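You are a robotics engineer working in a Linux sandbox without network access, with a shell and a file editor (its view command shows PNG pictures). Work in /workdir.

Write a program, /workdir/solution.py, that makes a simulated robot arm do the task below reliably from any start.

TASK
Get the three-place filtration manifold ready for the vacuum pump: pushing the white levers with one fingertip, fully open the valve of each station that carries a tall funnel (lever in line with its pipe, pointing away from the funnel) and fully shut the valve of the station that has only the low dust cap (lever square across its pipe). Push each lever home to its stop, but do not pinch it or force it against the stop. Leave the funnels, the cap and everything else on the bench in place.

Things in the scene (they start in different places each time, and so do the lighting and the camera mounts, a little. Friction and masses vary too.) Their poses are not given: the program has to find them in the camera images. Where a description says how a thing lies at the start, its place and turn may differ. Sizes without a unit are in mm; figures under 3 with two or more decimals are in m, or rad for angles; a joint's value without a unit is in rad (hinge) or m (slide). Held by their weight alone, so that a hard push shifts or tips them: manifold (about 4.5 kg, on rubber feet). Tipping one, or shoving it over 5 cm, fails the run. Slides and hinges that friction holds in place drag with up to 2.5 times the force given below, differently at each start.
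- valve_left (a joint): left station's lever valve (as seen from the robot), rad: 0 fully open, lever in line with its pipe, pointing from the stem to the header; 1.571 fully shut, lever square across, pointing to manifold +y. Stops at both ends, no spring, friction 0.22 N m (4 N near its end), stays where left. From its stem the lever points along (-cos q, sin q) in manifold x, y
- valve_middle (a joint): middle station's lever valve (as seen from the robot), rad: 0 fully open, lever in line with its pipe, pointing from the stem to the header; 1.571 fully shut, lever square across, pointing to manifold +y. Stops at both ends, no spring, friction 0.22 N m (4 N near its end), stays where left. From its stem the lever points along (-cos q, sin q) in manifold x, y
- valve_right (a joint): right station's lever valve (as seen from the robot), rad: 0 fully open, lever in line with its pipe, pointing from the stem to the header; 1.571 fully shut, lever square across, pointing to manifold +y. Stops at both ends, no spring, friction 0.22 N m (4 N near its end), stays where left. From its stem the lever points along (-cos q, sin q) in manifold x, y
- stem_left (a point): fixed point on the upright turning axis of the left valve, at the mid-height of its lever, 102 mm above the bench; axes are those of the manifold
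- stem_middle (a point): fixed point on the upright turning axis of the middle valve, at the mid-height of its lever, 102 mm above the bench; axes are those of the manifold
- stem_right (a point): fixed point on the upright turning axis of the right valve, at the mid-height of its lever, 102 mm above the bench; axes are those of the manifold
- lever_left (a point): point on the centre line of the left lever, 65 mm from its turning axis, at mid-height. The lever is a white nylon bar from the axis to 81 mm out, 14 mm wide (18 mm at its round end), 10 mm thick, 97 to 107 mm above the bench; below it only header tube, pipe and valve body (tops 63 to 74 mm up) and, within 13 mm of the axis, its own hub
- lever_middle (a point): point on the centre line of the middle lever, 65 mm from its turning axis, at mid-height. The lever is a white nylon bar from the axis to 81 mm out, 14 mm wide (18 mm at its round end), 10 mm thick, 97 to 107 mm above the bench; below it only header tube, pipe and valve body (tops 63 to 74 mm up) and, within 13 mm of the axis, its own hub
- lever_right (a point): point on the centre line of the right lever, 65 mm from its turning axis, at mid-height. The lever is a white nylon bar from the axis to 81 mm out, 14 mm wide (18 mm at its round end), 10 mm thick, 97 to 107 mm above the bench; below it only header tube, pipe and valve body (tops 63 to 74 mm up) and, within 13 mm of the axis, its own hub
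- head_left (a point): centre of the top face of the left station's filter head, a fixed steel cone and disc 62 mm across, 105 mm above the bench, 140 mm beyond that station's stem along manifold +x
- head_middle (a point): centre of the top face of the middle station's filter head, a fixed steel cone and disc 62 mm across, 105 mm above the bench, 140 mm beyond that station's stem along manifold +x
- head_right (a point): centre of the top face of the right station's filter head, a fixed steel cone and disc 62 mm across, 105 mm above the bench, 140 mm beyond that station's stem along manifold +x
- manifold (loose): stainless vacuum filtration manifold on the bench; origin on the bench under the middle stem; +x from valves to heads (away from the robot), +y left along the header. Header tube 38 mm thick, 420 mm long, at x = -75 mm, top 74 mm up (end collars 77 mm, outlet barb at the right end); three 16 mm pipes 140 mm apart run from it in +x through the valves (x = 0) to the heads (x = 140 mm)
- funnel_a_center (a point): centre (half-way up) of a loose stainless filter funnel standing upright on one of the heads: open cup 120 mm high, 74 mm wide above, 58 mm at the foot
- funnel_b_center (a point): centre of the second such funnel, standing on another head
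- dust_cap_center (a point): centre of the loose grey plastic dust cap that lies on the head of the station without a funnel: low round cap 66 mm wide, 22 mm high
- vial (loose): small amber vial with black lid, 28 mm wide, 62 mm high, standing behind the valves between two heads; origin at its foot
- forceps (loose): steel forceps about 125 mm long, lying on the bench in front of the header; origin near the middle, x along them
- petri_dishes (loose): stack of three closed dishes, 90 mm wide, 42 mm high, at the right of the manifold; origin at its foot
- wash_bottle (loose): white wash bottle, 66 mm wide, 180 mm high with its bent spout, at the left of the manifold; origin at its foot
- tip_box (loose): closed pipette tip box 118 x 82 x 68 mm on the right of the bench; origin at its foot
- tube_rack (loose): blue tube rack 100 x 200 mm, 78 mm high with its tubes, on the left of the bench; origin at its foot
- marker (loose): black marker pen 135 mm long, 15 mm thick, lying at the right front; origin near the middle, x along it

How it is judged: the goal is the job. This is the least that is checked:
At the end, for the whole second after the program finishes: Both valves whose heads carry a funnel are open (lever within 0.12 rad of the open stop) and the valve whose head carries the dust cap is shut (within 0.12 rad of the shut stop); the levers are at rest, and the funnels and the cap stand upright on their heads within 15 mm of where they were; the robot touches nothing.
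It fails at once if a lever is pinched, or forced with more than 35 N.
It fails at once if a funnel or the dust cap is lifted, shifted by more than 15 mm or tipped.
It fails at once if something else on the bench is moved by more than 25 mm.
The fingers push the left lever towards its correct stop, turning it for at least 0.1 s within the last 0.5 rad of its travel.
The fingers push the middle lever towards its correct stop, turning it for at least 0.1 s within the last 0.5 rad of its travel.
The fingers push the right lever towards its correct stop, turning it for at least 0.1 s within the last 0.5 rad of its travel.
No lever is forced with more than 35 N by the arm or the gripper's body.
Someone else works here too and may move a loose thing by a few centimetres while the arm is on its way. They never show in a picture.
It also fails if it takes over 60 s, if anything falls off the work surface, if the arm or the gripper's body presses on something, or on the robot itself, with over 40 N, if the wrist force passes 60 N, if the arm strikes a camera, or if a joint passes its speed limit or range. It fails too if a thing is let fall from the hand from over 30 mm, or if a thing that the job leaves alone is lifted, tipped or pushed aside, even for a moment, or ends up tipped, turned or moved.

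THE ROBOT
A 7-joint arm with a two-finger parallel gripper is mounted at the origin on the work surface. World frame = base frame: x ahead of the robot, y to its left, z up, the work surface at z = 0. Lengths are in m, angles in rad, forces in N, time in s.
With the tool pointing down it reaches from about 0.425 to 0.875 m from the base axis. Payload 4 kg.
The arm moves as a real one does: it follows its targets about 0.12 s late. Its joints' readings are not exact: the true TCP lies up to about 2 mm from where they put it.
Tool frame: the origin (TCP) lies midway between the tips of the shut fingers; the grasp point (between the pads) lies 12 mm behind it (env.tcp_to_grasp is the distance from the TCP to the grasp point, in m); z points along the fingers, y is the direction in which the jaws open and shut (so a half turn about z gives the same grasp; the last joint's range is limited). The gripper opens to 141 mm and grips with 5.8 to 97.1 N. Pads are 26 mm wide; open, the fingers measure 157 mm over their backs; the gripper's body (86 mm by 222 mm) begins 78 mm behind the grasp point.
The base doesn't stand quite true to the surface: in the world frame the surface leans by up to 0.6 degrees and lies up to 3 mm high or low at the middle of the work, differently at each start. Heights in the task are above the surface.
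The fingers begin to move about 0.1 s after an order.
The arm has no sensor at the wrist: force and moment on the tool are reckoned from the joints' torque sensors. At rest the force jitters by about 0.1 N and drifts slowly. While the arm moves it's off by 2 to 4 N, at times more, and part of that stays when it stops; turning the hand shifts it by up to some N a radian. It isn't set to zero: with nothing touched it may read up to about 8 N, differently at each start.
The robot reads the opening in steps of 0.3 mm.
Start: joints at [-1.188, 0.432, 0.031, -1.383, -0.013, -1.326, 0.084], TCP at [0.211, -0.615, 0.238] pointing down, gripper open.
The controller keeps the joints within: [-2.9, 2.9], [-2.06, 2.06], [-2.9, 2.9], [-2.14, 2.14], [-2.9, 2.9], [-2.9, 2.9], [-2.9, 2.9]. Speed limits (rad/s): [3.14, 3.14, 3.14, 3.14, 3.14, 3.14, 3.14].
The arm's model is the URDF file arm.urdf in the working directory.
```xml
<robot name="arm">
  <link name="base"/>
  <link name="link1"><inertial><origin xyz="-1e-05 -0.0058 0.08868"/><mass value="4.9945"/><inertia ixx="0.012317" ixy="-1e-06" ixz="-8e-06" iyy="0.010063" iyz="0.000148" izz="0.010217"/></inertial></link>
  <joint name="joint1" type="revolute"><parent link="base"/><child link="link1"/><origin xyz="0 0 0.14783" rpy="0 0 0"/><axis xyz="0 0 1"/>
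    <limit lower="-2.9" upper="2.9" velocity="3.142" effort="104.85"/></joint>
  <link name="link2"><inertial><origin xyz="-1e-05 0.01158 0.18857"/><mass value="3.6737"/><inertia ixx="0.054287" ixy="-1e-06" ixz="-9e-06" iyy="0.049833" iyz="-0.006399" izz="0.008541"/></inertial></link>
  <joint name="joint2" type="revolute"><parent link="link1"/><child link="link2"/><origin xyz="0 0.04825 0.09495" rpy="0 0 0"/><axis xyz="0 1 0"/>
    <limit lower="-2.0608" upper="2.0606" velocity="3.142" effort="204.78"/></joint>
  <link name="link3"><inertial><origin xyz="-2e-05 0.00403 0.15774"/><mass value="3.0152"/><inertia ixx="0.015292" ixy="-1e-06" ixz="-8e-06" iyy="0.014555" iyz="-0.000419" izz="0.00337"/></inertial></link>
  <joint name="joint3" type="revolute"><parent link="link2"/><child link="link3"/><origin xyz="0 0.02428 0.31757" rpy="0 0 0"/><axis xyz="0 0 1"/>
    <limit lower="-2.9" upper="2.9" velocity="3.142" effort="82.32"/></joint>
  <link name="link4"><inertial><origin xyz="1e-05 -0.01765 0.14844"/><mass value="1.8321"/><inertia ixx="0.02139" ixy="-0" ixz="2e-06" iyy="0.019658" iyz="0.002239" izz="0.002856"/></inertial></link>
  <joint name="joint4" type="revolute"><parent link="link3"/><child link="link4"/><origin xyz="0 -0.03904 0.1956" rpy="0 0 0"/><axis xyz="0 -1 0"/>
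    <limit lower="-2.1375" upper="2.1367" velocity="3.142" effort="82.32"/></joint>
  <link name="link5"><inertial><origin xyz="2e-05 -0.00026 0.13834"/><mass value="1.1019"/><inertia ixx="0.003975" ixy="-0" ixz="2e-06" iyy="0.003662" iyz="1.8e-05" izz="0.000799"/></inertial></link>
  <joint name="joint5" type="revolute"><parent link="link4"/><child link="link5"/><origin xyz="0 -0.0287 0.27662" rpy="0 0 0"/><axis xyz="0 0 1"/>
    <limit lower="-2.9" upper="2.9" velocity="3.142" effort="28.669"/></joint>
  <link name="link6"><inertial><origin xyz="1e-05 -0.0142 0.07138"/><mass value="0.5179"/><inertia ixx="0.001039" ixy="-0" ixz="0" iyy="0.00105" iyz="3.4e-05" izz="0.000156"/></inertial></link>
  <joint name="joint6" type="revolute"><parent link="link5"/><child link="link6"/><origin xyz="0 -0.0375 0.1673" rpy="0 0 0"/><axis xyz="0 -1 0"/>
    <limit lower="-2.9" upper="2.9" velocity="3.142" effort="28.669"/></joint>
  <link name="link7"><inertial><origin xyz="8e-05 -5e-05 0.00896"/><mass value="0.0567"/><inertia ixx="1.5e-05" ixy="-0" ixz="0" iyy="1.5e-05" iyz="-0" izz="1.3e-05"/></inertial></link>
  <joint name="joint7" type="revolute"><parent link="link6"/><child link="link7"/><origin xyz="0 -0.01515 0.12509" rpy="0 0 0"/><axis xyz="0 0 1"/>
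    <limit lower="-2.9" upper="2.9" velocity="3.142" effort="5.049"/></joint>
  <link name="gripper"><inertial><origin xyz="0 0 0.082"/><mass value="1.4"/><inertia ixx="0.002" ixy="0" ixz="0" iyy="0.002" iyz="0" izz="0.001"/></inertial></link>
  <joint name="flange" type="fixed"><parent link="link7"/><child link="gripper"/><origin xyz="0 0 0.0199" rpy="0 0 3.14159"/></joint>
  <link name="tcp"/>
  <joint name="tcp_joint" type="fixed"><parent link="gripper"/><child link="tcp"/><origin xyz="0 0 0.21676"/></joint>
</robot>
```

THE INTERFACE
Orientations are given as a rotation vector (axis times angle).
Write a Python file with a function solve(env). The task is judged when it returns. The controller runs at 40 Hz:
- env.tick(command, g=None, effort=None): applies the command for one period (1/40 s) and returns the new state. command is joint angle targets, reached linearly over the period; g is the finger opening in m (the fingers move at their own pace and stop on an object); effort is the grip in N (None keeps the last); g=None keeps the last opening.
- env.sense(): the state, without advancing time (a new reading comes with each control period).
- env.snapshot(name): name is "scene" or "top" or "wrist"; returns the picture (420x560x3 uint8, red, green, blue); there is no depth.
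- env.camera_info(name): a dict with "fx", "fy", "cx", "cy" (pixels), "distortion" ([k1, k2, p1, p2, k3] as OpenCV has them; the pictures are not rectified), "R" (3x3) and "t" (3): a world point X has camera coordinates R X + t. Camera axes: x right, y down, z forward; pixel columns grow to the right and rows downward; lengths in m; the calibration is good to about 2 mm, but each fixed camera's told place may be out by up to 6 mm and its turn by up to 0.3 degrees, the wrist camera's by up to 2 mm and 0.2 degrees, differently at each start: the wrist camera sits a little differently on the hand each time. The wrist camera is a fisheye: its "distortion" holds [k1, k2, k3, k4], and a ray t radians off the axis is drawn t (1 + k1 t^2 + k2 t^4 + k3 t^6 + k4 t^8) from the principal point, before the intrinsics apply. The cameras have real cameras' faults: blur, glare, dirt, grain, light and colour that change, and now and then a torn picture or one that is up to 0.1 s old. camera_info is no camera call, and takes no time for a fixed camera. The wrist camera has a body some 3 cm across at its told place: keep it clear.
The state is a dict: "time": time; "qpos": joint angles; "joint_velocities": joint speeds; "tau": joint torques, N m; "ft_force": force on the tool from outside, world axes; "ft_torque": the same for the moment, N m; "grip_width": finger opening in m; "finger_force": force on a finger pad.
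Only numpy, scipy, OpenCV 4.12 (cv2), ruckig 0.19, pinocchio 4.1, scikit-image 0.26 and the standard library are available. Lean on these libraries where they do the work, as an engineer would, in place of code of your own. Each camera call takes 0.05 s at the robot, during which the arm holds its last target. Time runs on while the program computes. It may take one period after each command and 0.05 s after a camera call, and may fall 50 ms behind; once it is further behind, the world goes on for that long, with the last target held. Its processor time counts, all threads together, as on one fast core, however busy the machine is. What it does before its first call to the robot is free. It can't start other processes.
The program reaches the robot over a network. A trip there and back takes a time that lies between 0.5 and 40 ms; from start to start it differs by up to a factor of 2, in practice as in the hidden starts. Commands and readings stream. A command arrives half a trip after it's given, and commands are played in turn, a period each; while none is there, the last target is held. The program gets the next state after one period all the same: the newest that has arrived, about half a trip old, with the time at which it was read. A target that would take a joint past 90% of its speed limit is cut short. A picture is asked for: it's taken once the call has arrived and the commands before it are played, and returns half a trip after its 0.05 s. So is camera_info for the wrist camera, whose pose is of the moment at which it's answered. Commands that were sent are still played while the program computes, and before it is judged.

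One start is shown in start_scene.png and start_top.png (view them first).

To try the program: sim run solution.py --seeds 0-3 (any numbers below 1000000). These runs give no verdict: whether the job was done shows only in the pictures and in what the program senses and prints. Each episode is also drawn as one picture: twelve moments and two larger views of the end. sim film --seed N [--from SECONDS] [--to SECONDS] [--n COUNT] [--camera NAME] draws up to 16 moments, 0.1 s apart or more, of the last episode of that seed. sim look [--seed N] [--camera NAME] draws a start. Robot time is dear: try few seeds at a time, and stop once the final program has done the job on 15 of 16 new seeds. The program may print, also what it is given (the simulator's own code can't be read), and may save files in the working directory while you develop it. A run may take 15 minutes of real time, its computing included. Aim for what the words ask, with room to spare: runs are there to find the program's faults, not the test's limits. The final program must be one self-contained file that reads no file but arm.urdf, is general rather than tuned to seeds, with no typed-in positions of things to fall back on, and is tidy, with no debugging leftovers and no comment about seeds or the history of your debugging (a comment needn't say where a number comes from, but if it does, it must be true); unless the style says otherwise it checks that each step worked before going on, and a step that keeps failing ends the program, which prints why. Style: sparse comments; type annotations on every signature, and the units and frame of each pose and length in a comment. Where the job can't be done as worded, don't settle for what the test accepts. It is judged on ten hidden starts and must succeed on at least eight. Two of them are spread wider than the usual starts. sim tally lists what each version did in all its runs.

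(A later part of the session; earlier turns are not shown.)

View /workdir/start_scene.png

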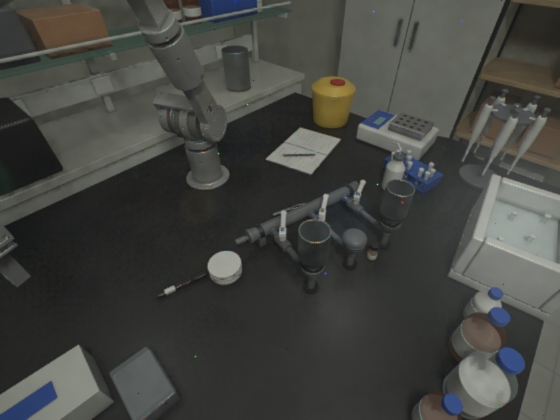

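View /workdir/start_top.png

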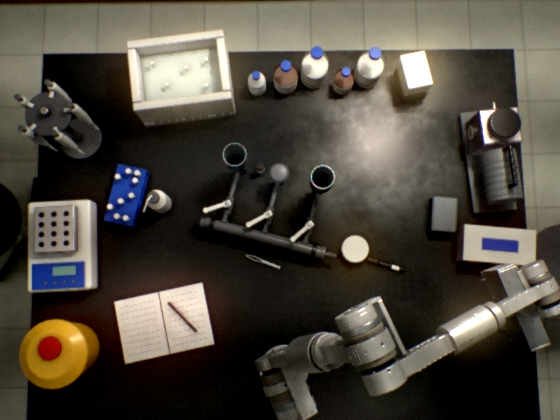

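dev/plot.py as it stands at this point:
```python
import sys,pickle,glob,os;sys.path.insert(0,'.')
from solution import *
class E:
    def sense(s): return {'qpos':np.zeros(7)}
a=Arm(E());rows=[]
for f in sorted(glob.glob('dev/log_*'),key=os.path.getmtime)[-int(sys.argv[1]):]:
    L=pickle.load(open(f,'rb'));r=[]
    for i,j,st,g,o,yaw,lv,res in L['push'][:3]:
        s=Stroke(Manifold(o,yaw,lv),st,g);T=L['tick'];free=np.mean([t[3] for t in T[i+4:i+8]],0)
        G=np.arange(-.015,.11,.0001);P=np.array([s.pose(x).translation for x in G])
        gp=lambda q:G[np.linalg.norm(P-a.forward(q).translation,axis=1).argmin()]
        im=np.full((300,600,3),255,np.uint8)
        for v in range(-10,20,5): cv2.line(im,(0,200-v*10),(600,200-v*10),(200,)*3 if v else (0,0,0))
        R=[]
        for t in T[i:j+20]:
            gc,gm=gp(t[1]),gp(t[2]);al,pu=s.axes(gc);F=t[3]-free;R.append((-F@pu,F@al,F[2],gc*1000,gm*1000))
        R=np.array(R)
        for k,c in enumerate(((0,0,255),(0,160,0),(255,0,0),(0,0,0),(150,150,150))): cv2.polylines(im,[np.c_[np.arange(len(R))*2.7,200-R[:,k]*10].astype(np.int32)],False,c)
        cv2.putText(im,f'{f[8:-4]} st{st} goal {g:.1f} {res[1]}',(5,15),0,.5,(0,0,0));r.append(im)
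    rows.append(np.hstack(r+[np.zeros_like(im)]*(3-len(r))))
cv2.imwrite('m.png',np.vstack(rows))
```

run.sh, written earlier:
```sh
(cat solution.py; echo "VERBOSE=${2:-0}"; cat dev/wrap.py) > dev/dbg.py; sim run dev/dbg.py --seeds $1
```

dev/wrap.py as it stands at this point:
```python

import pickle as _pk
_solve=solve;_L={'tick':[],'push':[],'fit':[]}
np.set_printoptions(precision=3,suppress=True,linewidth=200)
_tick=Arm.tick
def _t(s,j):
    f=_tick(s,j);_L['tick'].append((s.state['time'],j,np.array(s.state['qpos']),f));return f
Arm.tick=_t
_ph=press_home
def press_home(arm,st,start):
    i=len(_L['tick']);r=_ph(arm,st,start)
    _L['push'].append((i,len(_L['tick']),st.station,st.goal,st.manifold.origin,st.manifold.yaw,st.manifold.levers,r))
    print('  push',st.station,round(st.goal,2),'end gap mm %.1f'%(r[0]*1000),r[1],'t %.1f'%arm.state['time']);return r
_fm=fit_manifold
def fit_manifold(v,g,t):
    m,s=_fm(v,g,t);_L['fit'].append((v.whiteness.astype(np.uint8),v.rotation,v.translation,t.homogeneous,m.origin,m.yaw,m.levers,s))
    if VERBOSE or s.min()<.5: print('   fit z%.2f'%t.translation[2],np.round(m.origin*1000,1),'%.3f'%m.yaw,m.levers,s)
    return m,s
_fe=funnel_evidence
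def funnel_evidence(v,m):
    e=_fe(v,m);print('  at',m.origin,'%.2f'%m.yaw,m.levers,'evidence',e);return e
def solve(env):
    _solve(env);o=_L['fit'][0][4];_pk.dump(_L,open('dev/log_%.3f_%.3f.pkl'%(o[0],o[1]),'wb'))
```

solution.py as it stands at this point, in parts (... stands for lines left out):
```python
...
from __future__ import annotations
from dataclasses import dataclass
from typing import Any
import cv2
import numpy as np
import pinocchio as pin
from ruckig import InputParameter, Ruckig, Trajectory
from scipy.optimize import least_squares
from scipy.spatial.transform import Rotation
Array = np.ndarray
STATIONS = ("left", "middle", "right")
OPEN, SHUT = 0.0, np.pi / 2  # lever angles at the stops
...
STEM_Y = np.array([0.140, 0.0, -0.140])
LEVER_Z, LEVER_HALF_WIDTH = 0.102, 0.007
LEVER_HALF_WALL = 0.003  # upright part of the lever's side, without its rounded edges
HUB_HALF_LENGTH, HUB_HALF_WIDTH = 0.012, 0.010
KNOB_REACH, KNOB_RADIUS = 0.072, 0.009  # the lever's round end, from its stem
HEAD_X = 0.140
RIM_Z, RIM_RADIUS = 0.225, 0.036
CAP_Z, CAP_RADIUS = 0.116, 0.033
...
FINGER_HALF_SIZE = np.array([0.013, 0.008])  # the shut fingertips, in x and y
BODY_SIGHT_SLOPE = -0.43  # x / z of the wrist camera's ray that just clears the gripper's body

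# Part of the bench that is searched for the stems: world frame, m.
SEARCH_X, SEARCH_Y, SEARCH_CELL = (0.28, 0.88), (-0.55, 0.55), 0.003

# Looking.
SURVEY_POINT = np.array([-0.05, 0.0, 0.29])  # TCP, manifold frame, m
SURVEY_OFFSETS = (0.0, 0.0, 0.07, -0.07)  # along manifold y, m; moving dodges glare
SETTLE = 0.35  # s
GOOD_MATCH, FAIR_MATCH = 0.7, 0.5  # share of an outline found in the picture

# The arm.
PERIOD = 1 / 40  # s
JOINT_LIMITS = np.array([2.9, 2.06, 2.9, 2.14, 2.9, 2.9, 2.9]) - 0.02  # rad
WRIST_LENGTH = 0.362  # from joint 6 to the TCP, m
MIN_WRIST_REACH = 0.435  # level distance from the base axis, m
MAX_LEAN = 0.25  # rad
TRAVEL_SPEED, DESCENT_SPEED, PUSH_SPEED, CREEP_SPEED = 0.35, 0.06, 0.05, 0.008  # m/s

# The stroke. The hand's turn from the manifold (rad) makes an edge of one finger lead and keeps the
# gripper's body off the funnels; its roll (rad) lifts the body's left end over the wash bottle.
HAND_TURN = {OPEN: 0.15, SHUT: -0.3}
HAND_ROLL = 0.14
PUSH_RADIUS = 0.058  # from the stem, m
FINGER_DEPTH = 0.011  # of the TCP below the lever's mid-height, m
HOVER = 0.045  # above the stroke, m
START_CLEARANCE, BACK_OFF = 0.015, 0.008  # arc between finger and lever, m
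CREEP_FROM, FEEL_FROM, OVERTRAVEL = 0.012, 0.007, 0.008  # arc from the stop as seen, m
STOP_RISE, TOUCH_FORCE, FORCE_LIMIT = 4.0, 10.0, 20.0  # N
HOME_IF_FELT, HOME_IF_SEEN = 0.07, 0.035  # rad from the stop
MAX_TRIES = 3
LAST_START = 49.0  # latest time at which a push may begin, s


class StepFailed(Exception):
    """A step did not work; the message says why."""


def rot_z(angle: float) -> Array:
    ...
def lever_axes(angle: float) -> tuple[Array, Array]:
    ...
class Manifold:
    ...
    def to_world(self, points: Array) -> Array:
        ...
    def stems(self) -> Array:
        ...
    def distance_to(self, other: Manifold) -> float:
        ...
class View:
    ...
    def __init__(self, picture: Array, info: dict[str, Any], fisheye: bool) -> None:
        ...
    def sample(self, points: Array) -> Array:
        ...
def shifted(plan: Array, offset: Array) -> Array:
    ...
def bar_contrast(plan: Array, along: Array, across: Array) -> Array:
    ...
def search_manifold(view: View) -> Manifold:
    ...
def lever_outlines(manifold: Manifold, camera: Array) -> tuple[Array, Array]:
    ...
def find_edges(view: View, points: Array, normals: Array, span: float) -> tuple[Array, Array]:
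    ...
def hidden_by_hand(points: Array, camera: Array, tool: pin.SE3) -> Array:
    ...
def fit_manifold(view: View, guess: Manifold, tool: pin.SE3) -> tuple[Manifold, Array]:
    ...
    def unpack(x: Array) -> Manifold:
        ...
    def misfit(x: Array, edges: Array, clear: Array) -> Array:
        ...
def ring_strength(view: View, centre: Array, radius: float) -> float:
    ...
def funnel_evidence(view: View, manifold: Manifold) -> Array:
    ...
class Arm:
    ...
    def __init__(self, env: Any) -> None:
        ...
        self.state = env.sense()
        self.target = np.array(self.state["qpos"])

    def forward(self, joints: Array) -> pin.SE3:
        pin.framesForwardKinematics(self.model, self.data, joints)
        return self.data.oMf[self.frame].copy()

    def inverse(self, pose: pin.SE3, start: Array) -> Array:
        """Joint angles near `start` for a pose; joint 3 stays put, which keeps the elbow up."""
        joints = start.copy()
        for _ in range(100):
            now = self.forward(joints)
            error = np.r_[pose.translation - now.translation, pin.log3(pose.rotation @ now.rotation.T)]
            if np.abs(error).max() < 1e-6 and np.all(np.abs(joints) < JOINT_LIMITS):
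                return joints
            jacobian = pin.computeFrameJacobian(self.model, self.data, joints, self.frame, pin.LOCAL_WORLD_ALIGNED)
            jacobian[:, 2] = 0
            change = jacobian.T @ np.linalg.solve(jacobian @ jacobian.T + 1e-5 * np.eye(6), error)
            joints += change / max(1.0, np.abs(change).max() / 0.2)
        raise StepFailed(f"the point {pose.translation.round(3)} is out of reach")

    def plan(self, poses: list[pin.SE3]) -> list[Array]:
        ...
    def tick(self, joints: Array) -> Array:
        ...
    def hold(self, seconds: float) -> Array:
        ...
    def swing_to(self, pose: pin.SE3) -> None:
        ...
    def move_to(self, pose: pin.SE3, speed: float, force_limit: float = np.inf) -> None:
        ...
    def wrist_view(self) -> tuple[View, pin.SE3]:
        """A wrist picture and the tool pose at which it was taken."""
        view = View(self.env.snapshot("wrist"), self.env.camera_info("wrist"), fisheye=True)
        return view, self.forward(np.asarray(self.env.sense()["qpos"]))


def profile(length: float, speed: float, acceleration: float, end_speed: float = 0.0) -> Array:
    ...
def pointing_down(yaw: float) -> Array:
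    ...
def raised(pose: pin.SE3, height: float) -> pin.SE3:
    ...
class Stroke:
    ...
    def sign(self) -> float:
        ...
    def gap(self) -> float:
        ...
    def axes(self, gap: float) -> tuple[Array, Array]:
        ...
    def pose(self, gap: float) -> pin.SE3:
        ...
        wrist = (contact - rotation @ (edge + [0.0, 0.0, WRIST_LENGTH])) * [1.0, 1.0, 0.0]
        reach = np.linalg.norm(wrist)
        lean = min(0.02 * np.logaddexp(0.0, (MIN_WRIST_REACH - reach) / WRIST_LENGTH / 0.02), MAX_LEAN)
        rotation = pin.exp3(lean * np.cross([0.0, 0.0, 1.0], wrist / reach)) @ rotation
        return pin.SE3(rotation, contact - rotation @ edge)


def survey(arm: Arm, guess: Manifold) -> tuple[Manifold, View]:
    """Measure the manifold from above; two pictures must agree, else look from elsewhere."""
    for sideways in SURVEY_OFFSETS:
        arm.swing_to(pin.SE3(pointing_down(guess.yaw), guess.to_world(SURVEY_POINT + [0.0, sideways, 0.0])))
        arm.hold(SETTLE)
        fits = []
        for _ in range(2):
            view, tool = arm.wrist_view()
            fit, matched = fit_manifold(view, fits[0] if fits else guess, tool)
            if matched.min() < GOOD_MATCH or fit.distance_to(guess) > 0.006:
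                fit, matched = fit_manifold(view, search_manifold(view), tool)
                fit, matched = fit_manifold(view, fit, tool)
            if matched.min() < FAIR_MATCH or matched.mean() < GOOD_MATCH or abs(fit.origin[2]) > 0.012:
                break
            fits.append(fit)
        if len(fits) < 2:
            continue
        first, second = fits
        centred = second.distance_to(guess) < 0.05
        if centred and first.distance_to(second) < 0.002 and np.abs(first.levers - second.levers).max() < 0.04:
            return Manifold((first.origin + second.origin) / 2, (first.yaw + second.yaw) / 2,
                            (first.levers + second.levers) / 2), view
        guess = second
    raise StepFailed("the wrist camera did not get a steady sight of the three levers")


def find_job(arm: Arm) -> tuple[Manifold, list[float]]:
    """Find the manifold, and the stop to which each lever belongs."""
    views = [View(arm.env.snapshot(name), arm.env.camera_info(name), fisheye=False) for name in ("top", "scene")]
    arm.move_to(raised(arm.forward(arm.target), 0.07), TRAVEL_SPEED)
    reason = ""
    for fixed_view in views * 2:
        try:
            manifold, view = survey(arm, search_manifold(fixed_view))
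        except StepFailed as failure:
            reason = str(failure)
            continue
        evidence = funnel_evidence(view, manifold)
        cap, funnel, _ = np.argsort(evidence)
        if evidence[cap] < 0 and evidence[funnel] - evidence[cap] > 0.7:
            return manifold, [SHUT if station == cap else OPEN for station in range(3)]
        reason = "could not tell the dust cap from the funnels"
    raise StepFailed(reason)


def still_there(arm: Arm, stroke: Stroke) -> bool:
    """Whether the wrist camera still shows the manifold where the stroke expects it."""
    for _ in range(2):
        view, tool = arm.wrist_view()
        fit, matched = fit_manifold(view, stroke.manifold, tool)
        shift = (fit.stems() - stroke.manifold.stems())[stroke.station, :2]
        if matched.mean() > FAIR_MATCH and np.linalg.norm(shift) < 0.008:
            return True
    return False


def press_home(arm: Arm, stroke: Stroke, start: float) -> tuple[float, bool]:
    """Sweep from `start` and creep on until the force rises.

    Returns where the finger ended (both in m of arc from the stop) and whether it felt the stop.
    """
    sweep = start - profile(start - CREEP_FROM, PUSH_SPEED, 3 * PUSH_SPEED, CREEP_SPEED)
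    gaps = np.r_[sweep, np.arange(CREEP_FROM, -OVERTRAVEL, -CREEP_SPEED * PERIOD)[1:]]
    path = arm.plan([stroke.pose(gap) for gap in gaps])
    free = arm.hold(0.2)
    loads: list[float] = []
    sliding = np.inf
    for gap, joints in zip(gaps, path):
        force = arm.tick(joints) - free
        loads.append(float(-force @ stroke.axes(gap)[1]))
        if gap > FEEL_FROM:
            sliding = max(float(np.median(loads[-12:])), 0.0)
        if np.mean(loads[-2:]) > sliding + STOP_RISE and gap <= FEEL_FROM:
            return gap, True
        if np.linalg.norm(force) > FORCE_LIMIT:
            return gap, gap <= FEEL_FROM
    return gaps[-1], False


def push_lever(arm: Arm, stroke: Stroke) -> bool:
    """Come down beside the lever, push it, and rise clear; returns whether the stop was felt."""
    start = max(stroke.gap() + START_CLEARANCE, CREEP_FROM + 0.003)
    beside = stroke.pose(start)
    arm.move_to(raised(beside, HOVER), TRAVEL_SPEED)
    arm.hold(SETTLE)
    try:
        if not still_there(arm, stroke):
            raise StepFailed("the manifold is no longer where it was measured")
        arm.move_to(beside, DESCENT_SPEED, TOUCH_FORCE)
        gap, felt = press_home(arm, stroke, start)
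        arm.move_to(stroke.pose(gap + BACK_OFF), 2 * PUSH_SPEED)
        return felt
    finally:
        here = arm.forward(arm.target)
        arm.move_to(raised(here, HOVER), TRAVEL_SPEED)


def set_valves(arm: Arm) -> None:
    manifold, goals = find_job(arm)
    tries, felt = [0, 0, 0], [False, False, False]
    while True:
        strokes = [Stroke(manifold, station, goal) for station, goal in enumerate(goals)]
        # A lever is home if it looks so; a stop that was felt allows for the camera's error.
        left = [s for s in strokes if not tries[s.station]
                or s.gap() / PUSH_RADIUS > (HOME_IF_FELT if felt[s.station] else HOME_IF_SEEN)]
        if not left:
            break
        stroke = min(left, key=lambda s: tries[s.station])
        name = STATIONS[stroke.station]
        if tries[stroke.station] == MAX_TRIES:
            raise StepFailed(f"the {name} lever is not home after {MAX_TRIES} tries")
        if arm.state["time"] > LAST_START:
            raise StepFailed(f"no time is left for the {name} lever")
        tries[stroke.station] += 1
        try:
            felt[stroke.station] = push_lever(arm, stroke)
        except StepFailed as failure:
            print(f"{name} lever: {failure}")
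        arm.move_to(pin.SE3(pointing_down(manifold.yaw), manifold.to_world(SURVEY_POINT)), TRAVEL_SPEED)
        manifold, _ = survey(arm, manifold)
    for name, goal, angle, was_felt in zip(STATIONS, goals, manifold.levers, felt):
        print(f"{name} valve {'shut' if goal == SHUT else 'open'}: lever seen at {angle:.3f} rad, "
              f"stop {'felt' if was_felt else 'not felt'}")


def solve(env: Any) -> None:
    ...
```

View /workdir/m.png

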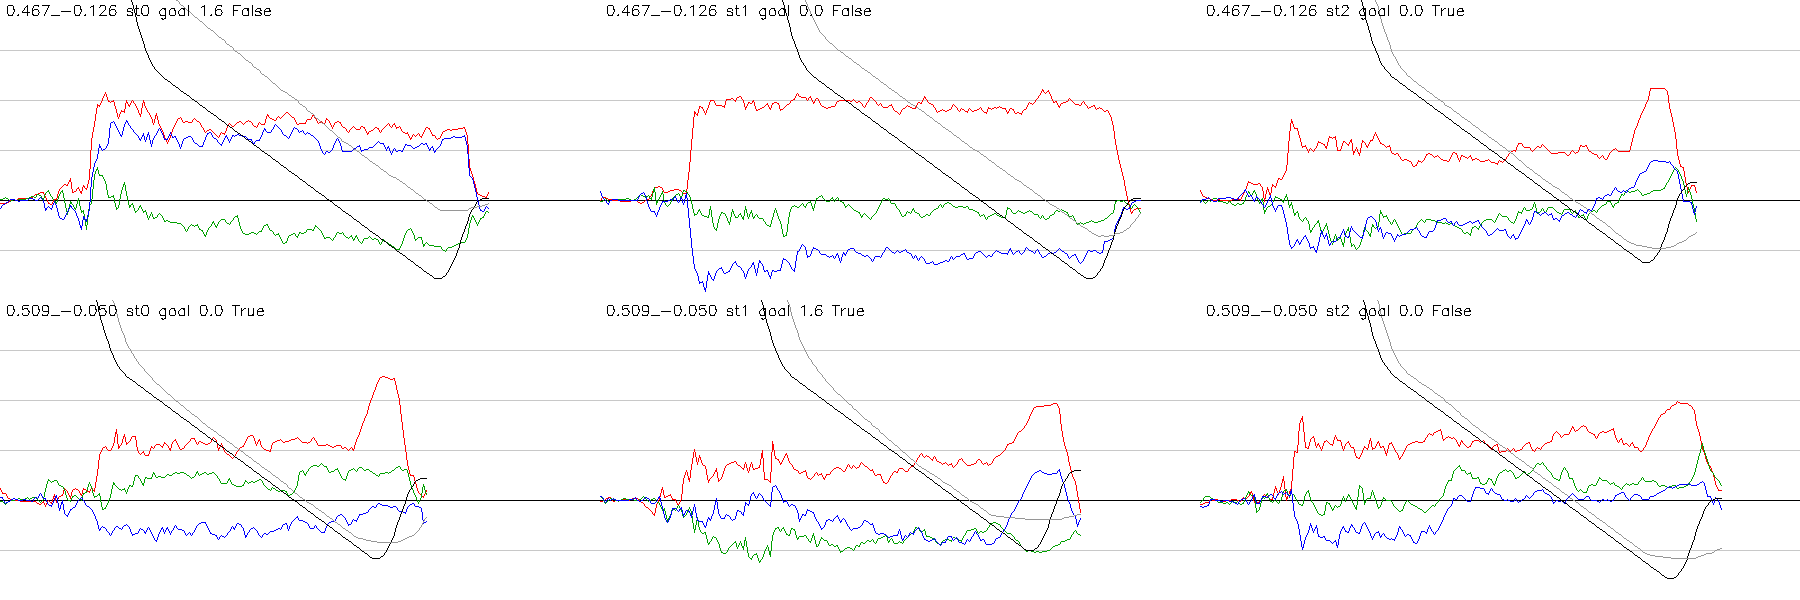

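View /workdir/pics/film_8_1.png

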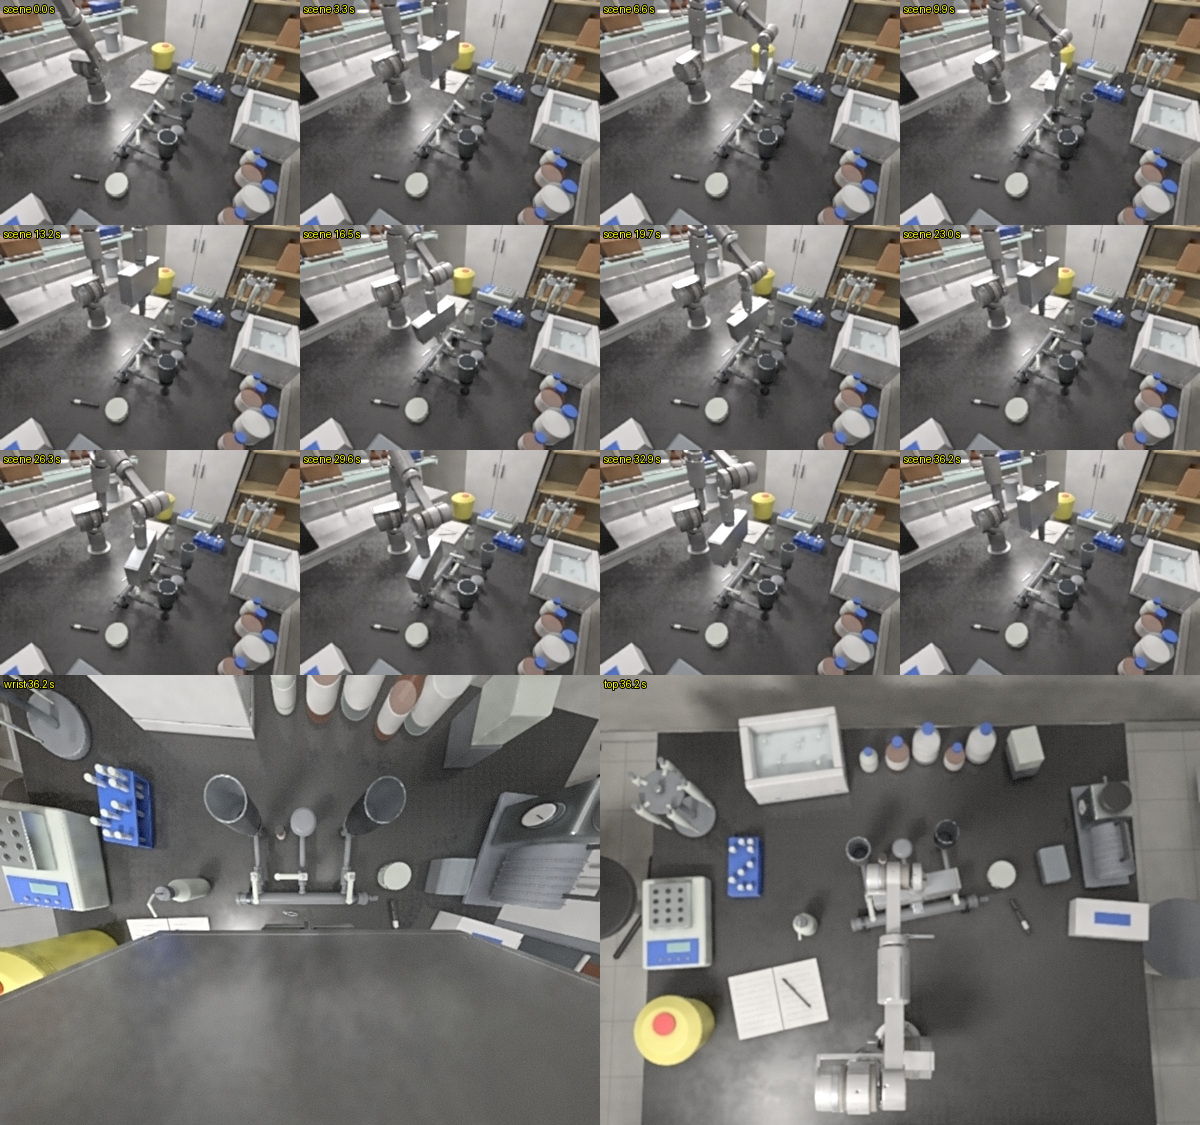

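```bash
cd /workdir; cat > dev/t8.py <<'E'
import sys,pickle,glob,os;sys.path.insert(0,'.')
from solution import *
np.set_printoptions(precision=1,suppress=True)
class E:
    def sense(s): return {'qpos':np.zeros(7)}
a=Arm(E());rows=[]
for f in sorted(glob.glob('dev/log_*'),key=os.path.getmtime)[-int(sys.argv[1]):]:
    L=pickle.load(open(f,'rb'))
    for i,j,st,g,o,yaw,lv,res in L['push']:
        d=np.array([(a.forward(t[2]).translation-a.forward(t[1]).translation)@rot_z(yaw) for t in L['tick'][i+6:j]])*1000
        print(f,st,g,'start',d[0],'end',d[-1],'z range',d[:,2].min().round(1),d[:,2].max().round(1))
    W,R,t,T,o,yaw,lv,s=L['fit'][-1]
    v=View(np.dstack([W]*3),dict(R=R,t=t,fx=262.0205,fy=262.185,cx=283.2625,cy=196.4695,distortion=[-0.0207,-0.0039,0.0027,-0.0013]),True);m=Manifold(o,yaw,lv)
    pr=lambda p:v.projector((p@v.rotation.T+v.translation).reshape(-1,1,3),np.zeros(3),np.zeros(3),v.matrix,v.distortion)[0][:,0]
    P,N=lever_outlines(m,v.position);E_,c=find_edges(v,P,N,.003)
    u0,v0=(pr(m.stems()[1:2])[0]-[150,15]).astype(int)
    im=cv2.resize(np.dstack([W]*3)[v0:v0+75,u0:u0+280],None,fx=6,fy=6,interpolation=cv2.INTER_CUBIC)
    for p in pr(P): cv2.circle(im,tuple(((p-[u0,v0]+.5)*6).astype(int)),2,(0,0,255),-1)
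    for p in pr(E_[c]): cv2.circle(im,tuple(((p-[u0,v0]+.5)*6).astype(int)),1,(0,255,0),-1)
    rows.append(im)
cv2.imwrite('m.png',np.vstack(rows))
E
python3 dev/t8.py 2
```

View /workdir/m.png

```text
dev/log_0.467_-0.126.pkl 0 1.5707963267948966 start [0.1 0.  0.1] end [-7.3 -0.  -2.2] z range -2.2 0.1
dev/log_0.467_-0.126.pkl 1 0.0 start [ 0.1 -0.1  0.1] end [-0.4  5.  -0.8] z range -2.1 0.1
dev/log_0.467_-0.126.pkl 2 0.0 start [ 0.  -0.2  0.1] end [-1.1  1.7 -0.2] z range -2.1 0.6
dev/log_0.509_-0.050.pkl 0 0.0 start [ 0.1 -0.2  0.1] end [-0.7  1.8 -0.1] z range -1.9 0.1
dev/log_0.509_-0.050.pkl 1 1.5707963267948966 start [ 0.1 -0.1  0.1] end [-3.2  0.2 -0.3] z range -0.7 0.1
dev/log_0.509_-0.050.pkl 2 0.0 start [0.1 0.  0.1] end [-2.5  2.2  0.4] z range -2.4 1.0
```

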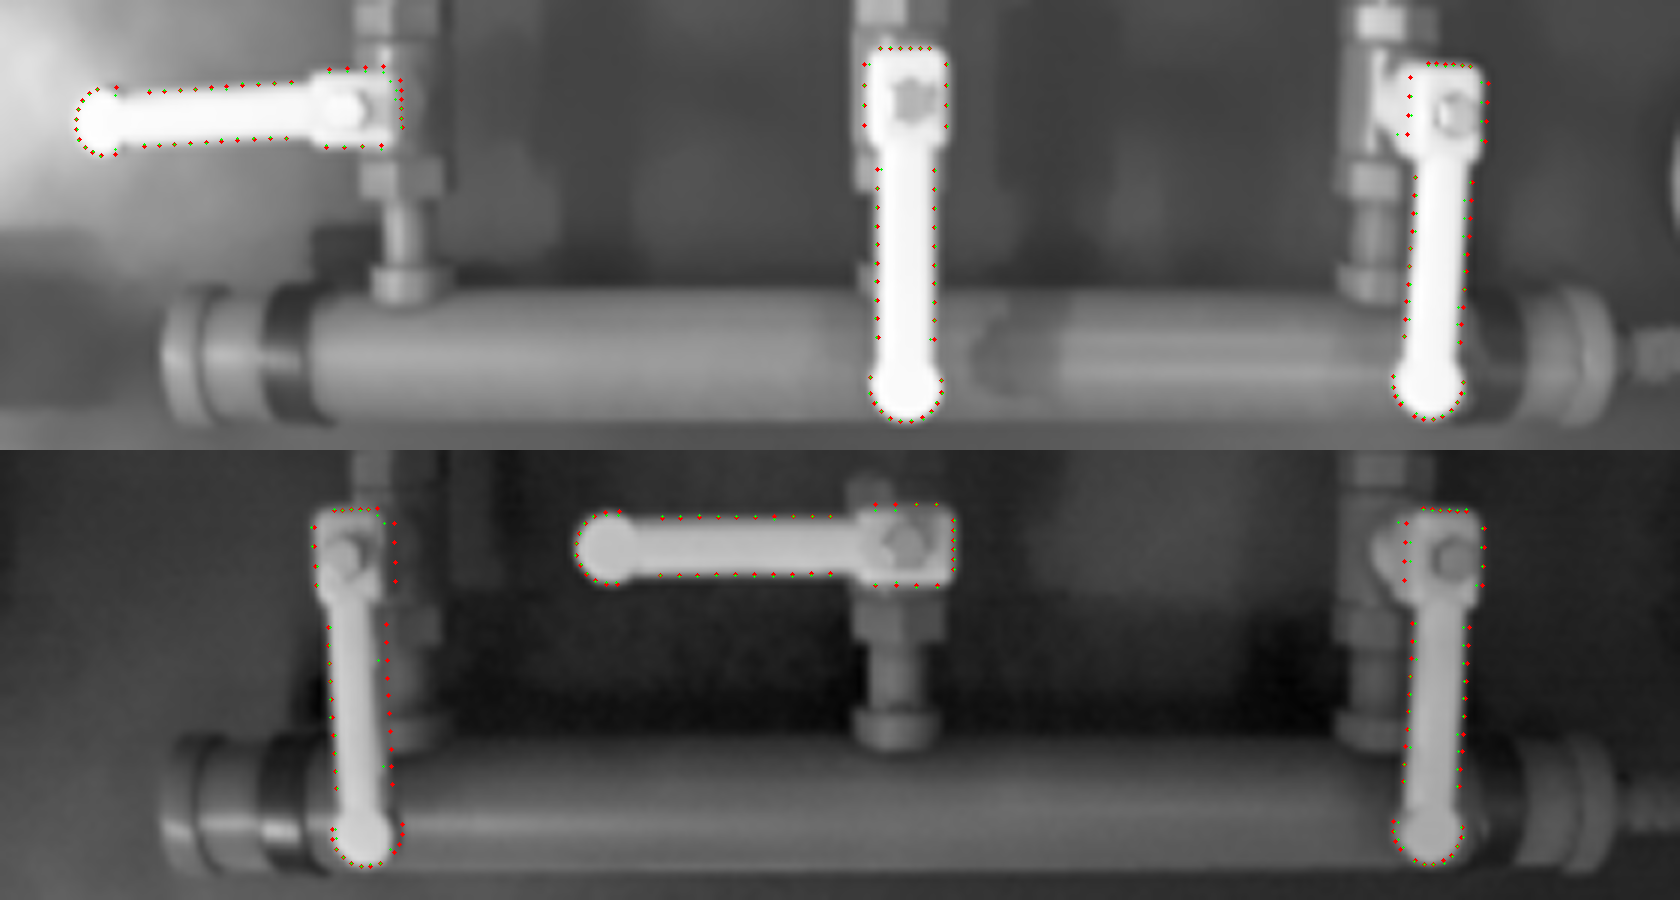

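```bash
cd /workdir; python3 - <<'E'
s=open('solution.py').read()
def rep(a,b):
    global s
    assert a in s,a
    s=s.replace(a,b)
def between(a,b,new):
    global s
    i=s.index(a);j=s.index(b,i);s=s[:i]+new+s[j:]
rep("< 1.2)","< 1.5)")
rep("GOOD_MATCH, FAIR_MATCH = 0.7, 0.5 ","GOOD_MATCH, FAIR_MATCH = 0.65, 0.4 ")
rep("SETTLE = 0.35","SETTLE = 0.4")
between("def survey(","def find_job(",'''def measure(arm: Arm, guess: Manifold) -> tuple[Manifold | None, View]:
    """The manifold in a new wrist picture, or None if the levers do not show well."""
    view, tool = arm.wrist_view()
    fit, matched = fit_manifold(view, guess, tool)
    if matched.min() < GOOD_MATCH or fit.distance_to(guess) > 0.004:
        restart, _ = fit_manifold(view, search_manifold(view), tool)
        fit, matched = max((fit, matched), fit_manifold(view, restart, tool), key=lambda pair: pair[1].mean())
    plausible = abs(fit.origin[2]) < 0.012 and np.all((fit.levers > OPEN - 0.1) & (fit.levers < SHUT + 0.1))
    return (fit if plausible and matched.min() > FAIR_MATCH and matched.mean() > GOOD_MATCH else None), view


def survey_pose(manifold: Manifold, sideways: float = 0.0) -> pin.SE3:
    """Tool pose (world frame, m) that sees all stations, moved `sideways` (m) along manifold y."""
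    return pin.SE3(pointing_down(manifold.yaw), manifold.to_world(SURVEY_POINT + [0.0, sideways, 0.0]))


def survey(arm: Arm, guess: Manifold) -> tuple[Manifold, View]:
    """Measure the manifold from above; two pictures must agree, else look again."""
    for sideways in SURVEY_OFFSETS:
        if arm.state["time"] > LAST_LOOK:
            raise StepFailed("no time is left to look at the levers")
        arm.swing_to(survey_pose(guess, sideways))
        arm.hold(SETTLE)
        first, view = measure(arm, guess)
        if first is None:
            continue
        if first.distance_to(guess) < 0.05:
            second, view = measure(arm, first)
            if second and first.distance_to(second) < 0.0025 and np.abs(first.levers - second.levers).max() < 0.04:
                return Manifold((first.origin + second.origin) / 2, (first.yaw + second.yaw) / 2,
                                (first.levers + second.levers) / 2), view
        guess = first
    raise StepFailed("the wrist camera did not get a steady sight of the three levers")


''')
rep("matched.mean() > FAIR_MATCH and np.linalg.norm(shift) < 0.008","matched[stroke.station] > FAIR_MATCH and matched.mean() > FAIR_MATCH and np.linalg.norm(shift) < 0.008")
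between("def press_home(","def push_lever(",'''def press_home(arm: Arm, stroke: Stroke, start: float) -> tuple[float, bool]:
    """Sweep from `start`, then creep on until the load rises above the lever's drag.

    Returns where the finger ended (like `start`, in m of arc from the stop) and whether it felt the stop.
    """
    sweep = start - profile(start - CREEP_FROM, PUSH_SPEED, 3 * PUSH_SPEED, CREEP_SPEED)
    orders = np.r_[sweep, np.arange(CREEP_FROM, -OVERTRAVEL - MAX_YIELD, -CREEP_SPEED * PERIOD)[1:]]
    poses = [stroke.pose(order) for order in orders]
    path = arm.plan(poses)
    free = arm.hold(0.15)
    loads: list[float] = []
    drag, gap = MAX_DRAG, start
    for order, pose, joints in zip(orders, poses, path):
        force = arm.tick(joints) - free
        push = stroke.axes(order)[1]
        loads.append(float(-force @ push))
        # The arm yields under load, so the finger trails its order.
        gap = order + float((pose.translation - arm.measured_pose().translation) @ push)
        near_stop = gap < FEEL_FROM
        if not near_stop and gap < stroke.gap() - 0.010:
            drag = float(np.clip(np.median(loads[-16:]), MIN_DRAG, MAX_DRAG))
        if near_stop and np.mean(loads[-3:]) > drag + STOP_RISE:
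            return gap, True
        if np.linalg.norm(force) > FORCE_LIMIT or gap < -OVERTRAVEL:
            break
    return gap, False


''')
rep("CREEP_FROM, FEEL_FROM, OVERTRAVEL = 0.012, 0.007, 0.008  # arc from the stop as seen, m\n",
"CREEP_FROM, FEEL_FROM, OVERTRAVEL = 0.007, 0.005, 0.009  # arc from the stop as seen, m\nMAX_YIELD = 0.014  # of the arm under load, m\nMIN_DRAG, MAX_DRAG = 0.22 / PUSH_RADIUS, 2.5 * 0.22 / PUSH_RADIUS  # N\n")
rep("CREEP_SPEED = 0.35, 0.06, 0.05, 0.008","CREEP_SPEED = 0.35, 0.06, 0.05, 0.009")
rep("LAST_START = 49.0  # latest time at which a push may begin, s","LAST_PUSH, LAST_LOOK = 47.0, 56.0  # latest times at which these may begin, s")
rep("> LAST_START","> LAST_PUSH")
rep('''        return view, self.forward(np.asarray(self.env.sense()["qpos"]))''','''        return view, self.measured_pose()''')
rep('''    def inverse(''','''    def measured_pose(self) -> pin.SE3:
        return self.forward(np.asarray(self.state["qpos"]))

    def inverse(''')
rep("arm.move_to(pin.SE3(pointing_down(manifold.yaw), manifold.to_world(SURVEY_POINT)), TRAVEL_SPEED)\n","arm.move_to(survey_pose(manifold), TRAVEL_SPEED)\n")
rep("""            felt[stroke.station] = push_lever(arm, stroke)
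""","""            felt[stroke.station] = push_lever(arm, stroke)
            manifold.levers[stroke.station] = stroke.goal  # only the first guess for the next survey
""")
rep("""        here = arm.forward(arm.target)
        arm.move_to(raised(here, HOVER), TRAVEL_SPEED)""","""        arm.move_to(raised(arm.forward(arm.target), HOVER), TRAVEL_SPEED)""")
open('solution.py','w').write(s)
w=open('dev/wrap.py').read()
w=w.replace("m.yaw,m.levers,s))","m.yaw,m.levers.copy(),s))").replace("st.manifold.levers,r","st.manifold.levers.copy(),r").replace("if VERBOSE or s.min()<.5","if VERBOSE or t.translation[2]<.2")
open('dev/wrap.py','w').write(w)
E
bash dev/run.sh 2-7; python3 dev/plot.py 6
```

View /workdir/m.png

```text
seed 2: ran (32.99 s, 1.39 s of it while the program computed)
  peaks (forces smoothed over 0.04 s; joint_speed as a share of its limit): {'wrist_N': 17.05, 'joint_speed': 0.45}
  printed:
      at [ 0.467 -0.126 -0.002] -0.20 [0.79  1.183 1.017] evidence [-2.137  0.913  1.2  ]
       fit z0.13 [ 463.6 -128.4   -5.9] -0.213 [0.781 1.171 1.019] [0.848 0.957 0.739]
      push 0 1.57 end gap mm -1.2 True t 10.0
       fit z0.14 [ 467.  -128.4    1.7] -0.209 [ 1.566  1.208 -4.292] [0.957 0.7   0.1  ]
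      push 1 0.0 end gap mm -4.1 True t 19.9
       fit z0.14 [ 470.7 -129.     3.4] -0.203 [ 1.572 -0.035  1.034] [0.978 0.821 0.92 ]
      push 2 0.0 end gap mm -4.4 True t 28.9
    left valve shut: lever seen at 1.566 rad, stop felt
    middle valve open: lever seen at -0.011 rad, stop felt
    right valve open: lever seen at 0.018 rad, stop felt
seed 3: ran (32.37 s, 1.45 s of it while the program computed)
  peaks (forces smoothed over 0.04 s; joint_speed as a share of its limit): {'wrist_N': 15.54, 'joint_speed': 0.44}
  printed:
      at [ 0.515 -0.003 -0.001] -0.16 [0.939 0.974 0.595] evidence [-1.078  0.621  0.809]
       fit z0.13 [512.   -6.1  -5.3] -0.165 [0.929 0.968 0.62 ] [0.913 0.935 0.804]
      push 0 1.57 end gap mm -0.2 True t 9.4
       fit z0.14 [515.7  -6.    2.3] -0.159 [1.566 0.996 0.308] [0.957 0.88  0.15 ]
      push 1 0.0 end gap mm -3.7 True t 19.0
       fit z0.14 [518.9  -6.4   3.3] -0.158 [ 1.566 -0.055  0.602] [0.935 0.514 0.933]
      push 2 0.0 end gap mm -5.0 True t 28.2
    left valve shut: lever seen at 1.572 rad, stop felt
    middle valve open: lever seen at -0.005 rad, stop felt
    right valve open: lever seen at 0.027 rad, stop felt
seed 4: ran (31.99 s, 1.47 s of it while the program computed)
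  peaks (forces smoothed over 0.04 s; joint_speed as a share of its limit): {'wrist_N': 14.82, 'joint_speed': 0.45}
  printed:
      at [ 0.507 -0.114  0.002] 0.03 [1.107 0.91  0.467] evidence [-2.313  0.711  0.525]
       fit z0.14 [ 504.4 -115.9   -0.9] 0.016 [1.091 0.909 0.402] [1.    0.826 0.543]
      push 0 1.57 end gap mm 0.2 True t 8.9
       fit z0.14 [ 507.1 -115.4    3. ] 0.018 [1.567 0.917 0.379] [0.935 0.92  0.3  ]
      push 1 0.0 end gap mm -3.1 True t 18.4
       fit z0.14 [ 510.5 -116.6    4.6] 0.024 [ 1.575 -0.014  0.475] [0.957 0.929 0.969]
      push 2 0.0 end gap mm -3.7 True t 27.7
    left valve shut: lever seen at 1.574 rad, stop felt
    middle valve open: lever seen at -0.006 rad, stop felt
    right valve open: lever seen at 0.006 rad, stop felt
seed 5: ran (33.97 s, 1.52 s of it while the program computed)
  peaks (forces smoothed over 0.04 s; joint_speed as a share of its limit): {'wrist_N': 18.07, 'joint_speed': 0.44}
  printed:
      at [ 0.559  0.145 -0.   ] 0.08 [0.783 0.95  0.377] evidence [ 0.578  0.817 -2.378]
       fit z0.14 [558.5 139.5 -10. ] 0.098 [0.824 0.749 6.211] [0.897 0.4   0.   ]
      push 0 0.0 end gap mm -2.2 True t 10.8
       fit z0.14 [560.8 143.2   2.6] 0.079 [0.037 1.009 0.26 ] [0.833 0.923 0.3  ]
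      push 1 0.0 end gap mm -1.9 True t 20.1
       fit z0.13 [564.8 141.2   5.5] 0.075 [-0.085 -0.     0.353] [0.577 0.316 0.9  ]
      push 2 1.57 end gap mm -2.4 True t 29.8
    left valve open: lever seen at 0.000 rad, stop felt
    middle valve open: lever seen at -0.000 rad, stop felt
    right valve shut: lever seen at 1.570 rad, stop felt
seed 6: ran (32.22 s, 1.39 s of it while the program computed)
  peaks (forces smoothed over 0.04 s; joint_speed as a share of its limit): {'wrist_N': 14.9, 'joint_speed': 0.45}
  printed:
      at [ 0.486 -0.082  0.003] 0.07 [0.51  1.126 0.728] evidence [-1.314  0.815  0.732]
       fit z0.14 [483.2 -84.    1.7] 0.054 [0.497 1.117 0.735] [0.87  1.    0.587]
      push 0 1.57 end gap mm 0.1 True t 9.9
       fit z0.14 [486.3 -83.1   5.7] 0.066 [1.571 1.115 0.77 ] [0.957 0.75  0.   ]
      push 1 0.0 end gap mm -3.9 True t 19.5
       fit z0.14 [488.9 -84.    7.8] 0.066 [ 1.57  -0.032  0.736] [0.957 0.794 0.966]
      push 2 0.0 end gap mm -4.6 True t 28.1
    left valve shut: lever seen at 1.568 rad, stop felt
    middle valve open: lever seen at -0.012 rad, stop felt
    right valve open: lever seen at 0.016 rad, stop felt
seed 7: ran (33.03 s, 1.5 s of it while the program computed)
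  peaks (forces smoothed over 0.04 s; joint_speed as a share of its limit): {'wrist_N': 14.88, 'joint_speed': 0.45}
  printed:
      at [ 0.53  -0.027  0.002] -0.06 [0.918 1.256 0.514] evidence [-1.06   0.853  0.453]
       fit z0.14 [527.8 -29.9  -2.5] -0.074 [0.902 1.253 0.537] [0.804 0.978 0.717]
      push 0 1.57 end gap mm -0.8 True t 9.8
       fit z0.14 [530.7 -29.1   6. ] -0.073 [1.559 1.287 0.561] [0.935 0.6   0.   ]
      push 1 0.0 end gap mm -3.7 True t 19.7
       fit z0.14 [534.1 -28.8   6.5] -0.065 [ 1.562 -0.035  0.516] [0.978 0.525 0.933]
      push 2 0.0 end gap mm -4.8 True t 28.8
    left valve shut: lever seen at 1.570 rad, stop felt
    middle valve open: lever seen at -0.000 rad, stop felt
    right valve open: lever seen at 0.036 rad, stop felt
seed 2 drawn, picture: /workdir/pics/film_14_2.png
seed 3 drawn, picture: /workdir/pics/film_14_3.png
seed 4 drawn, picture: /workdir/pics/film_14_4.png
seed 5 drawn, picture: /workdir/pics/film_14_5.png
seed 6 drawn, picture: /workdir/pics/film_14_6.png
seed 7 drawn, picture: /workdir/pics/film_14_7.png
6 run
```

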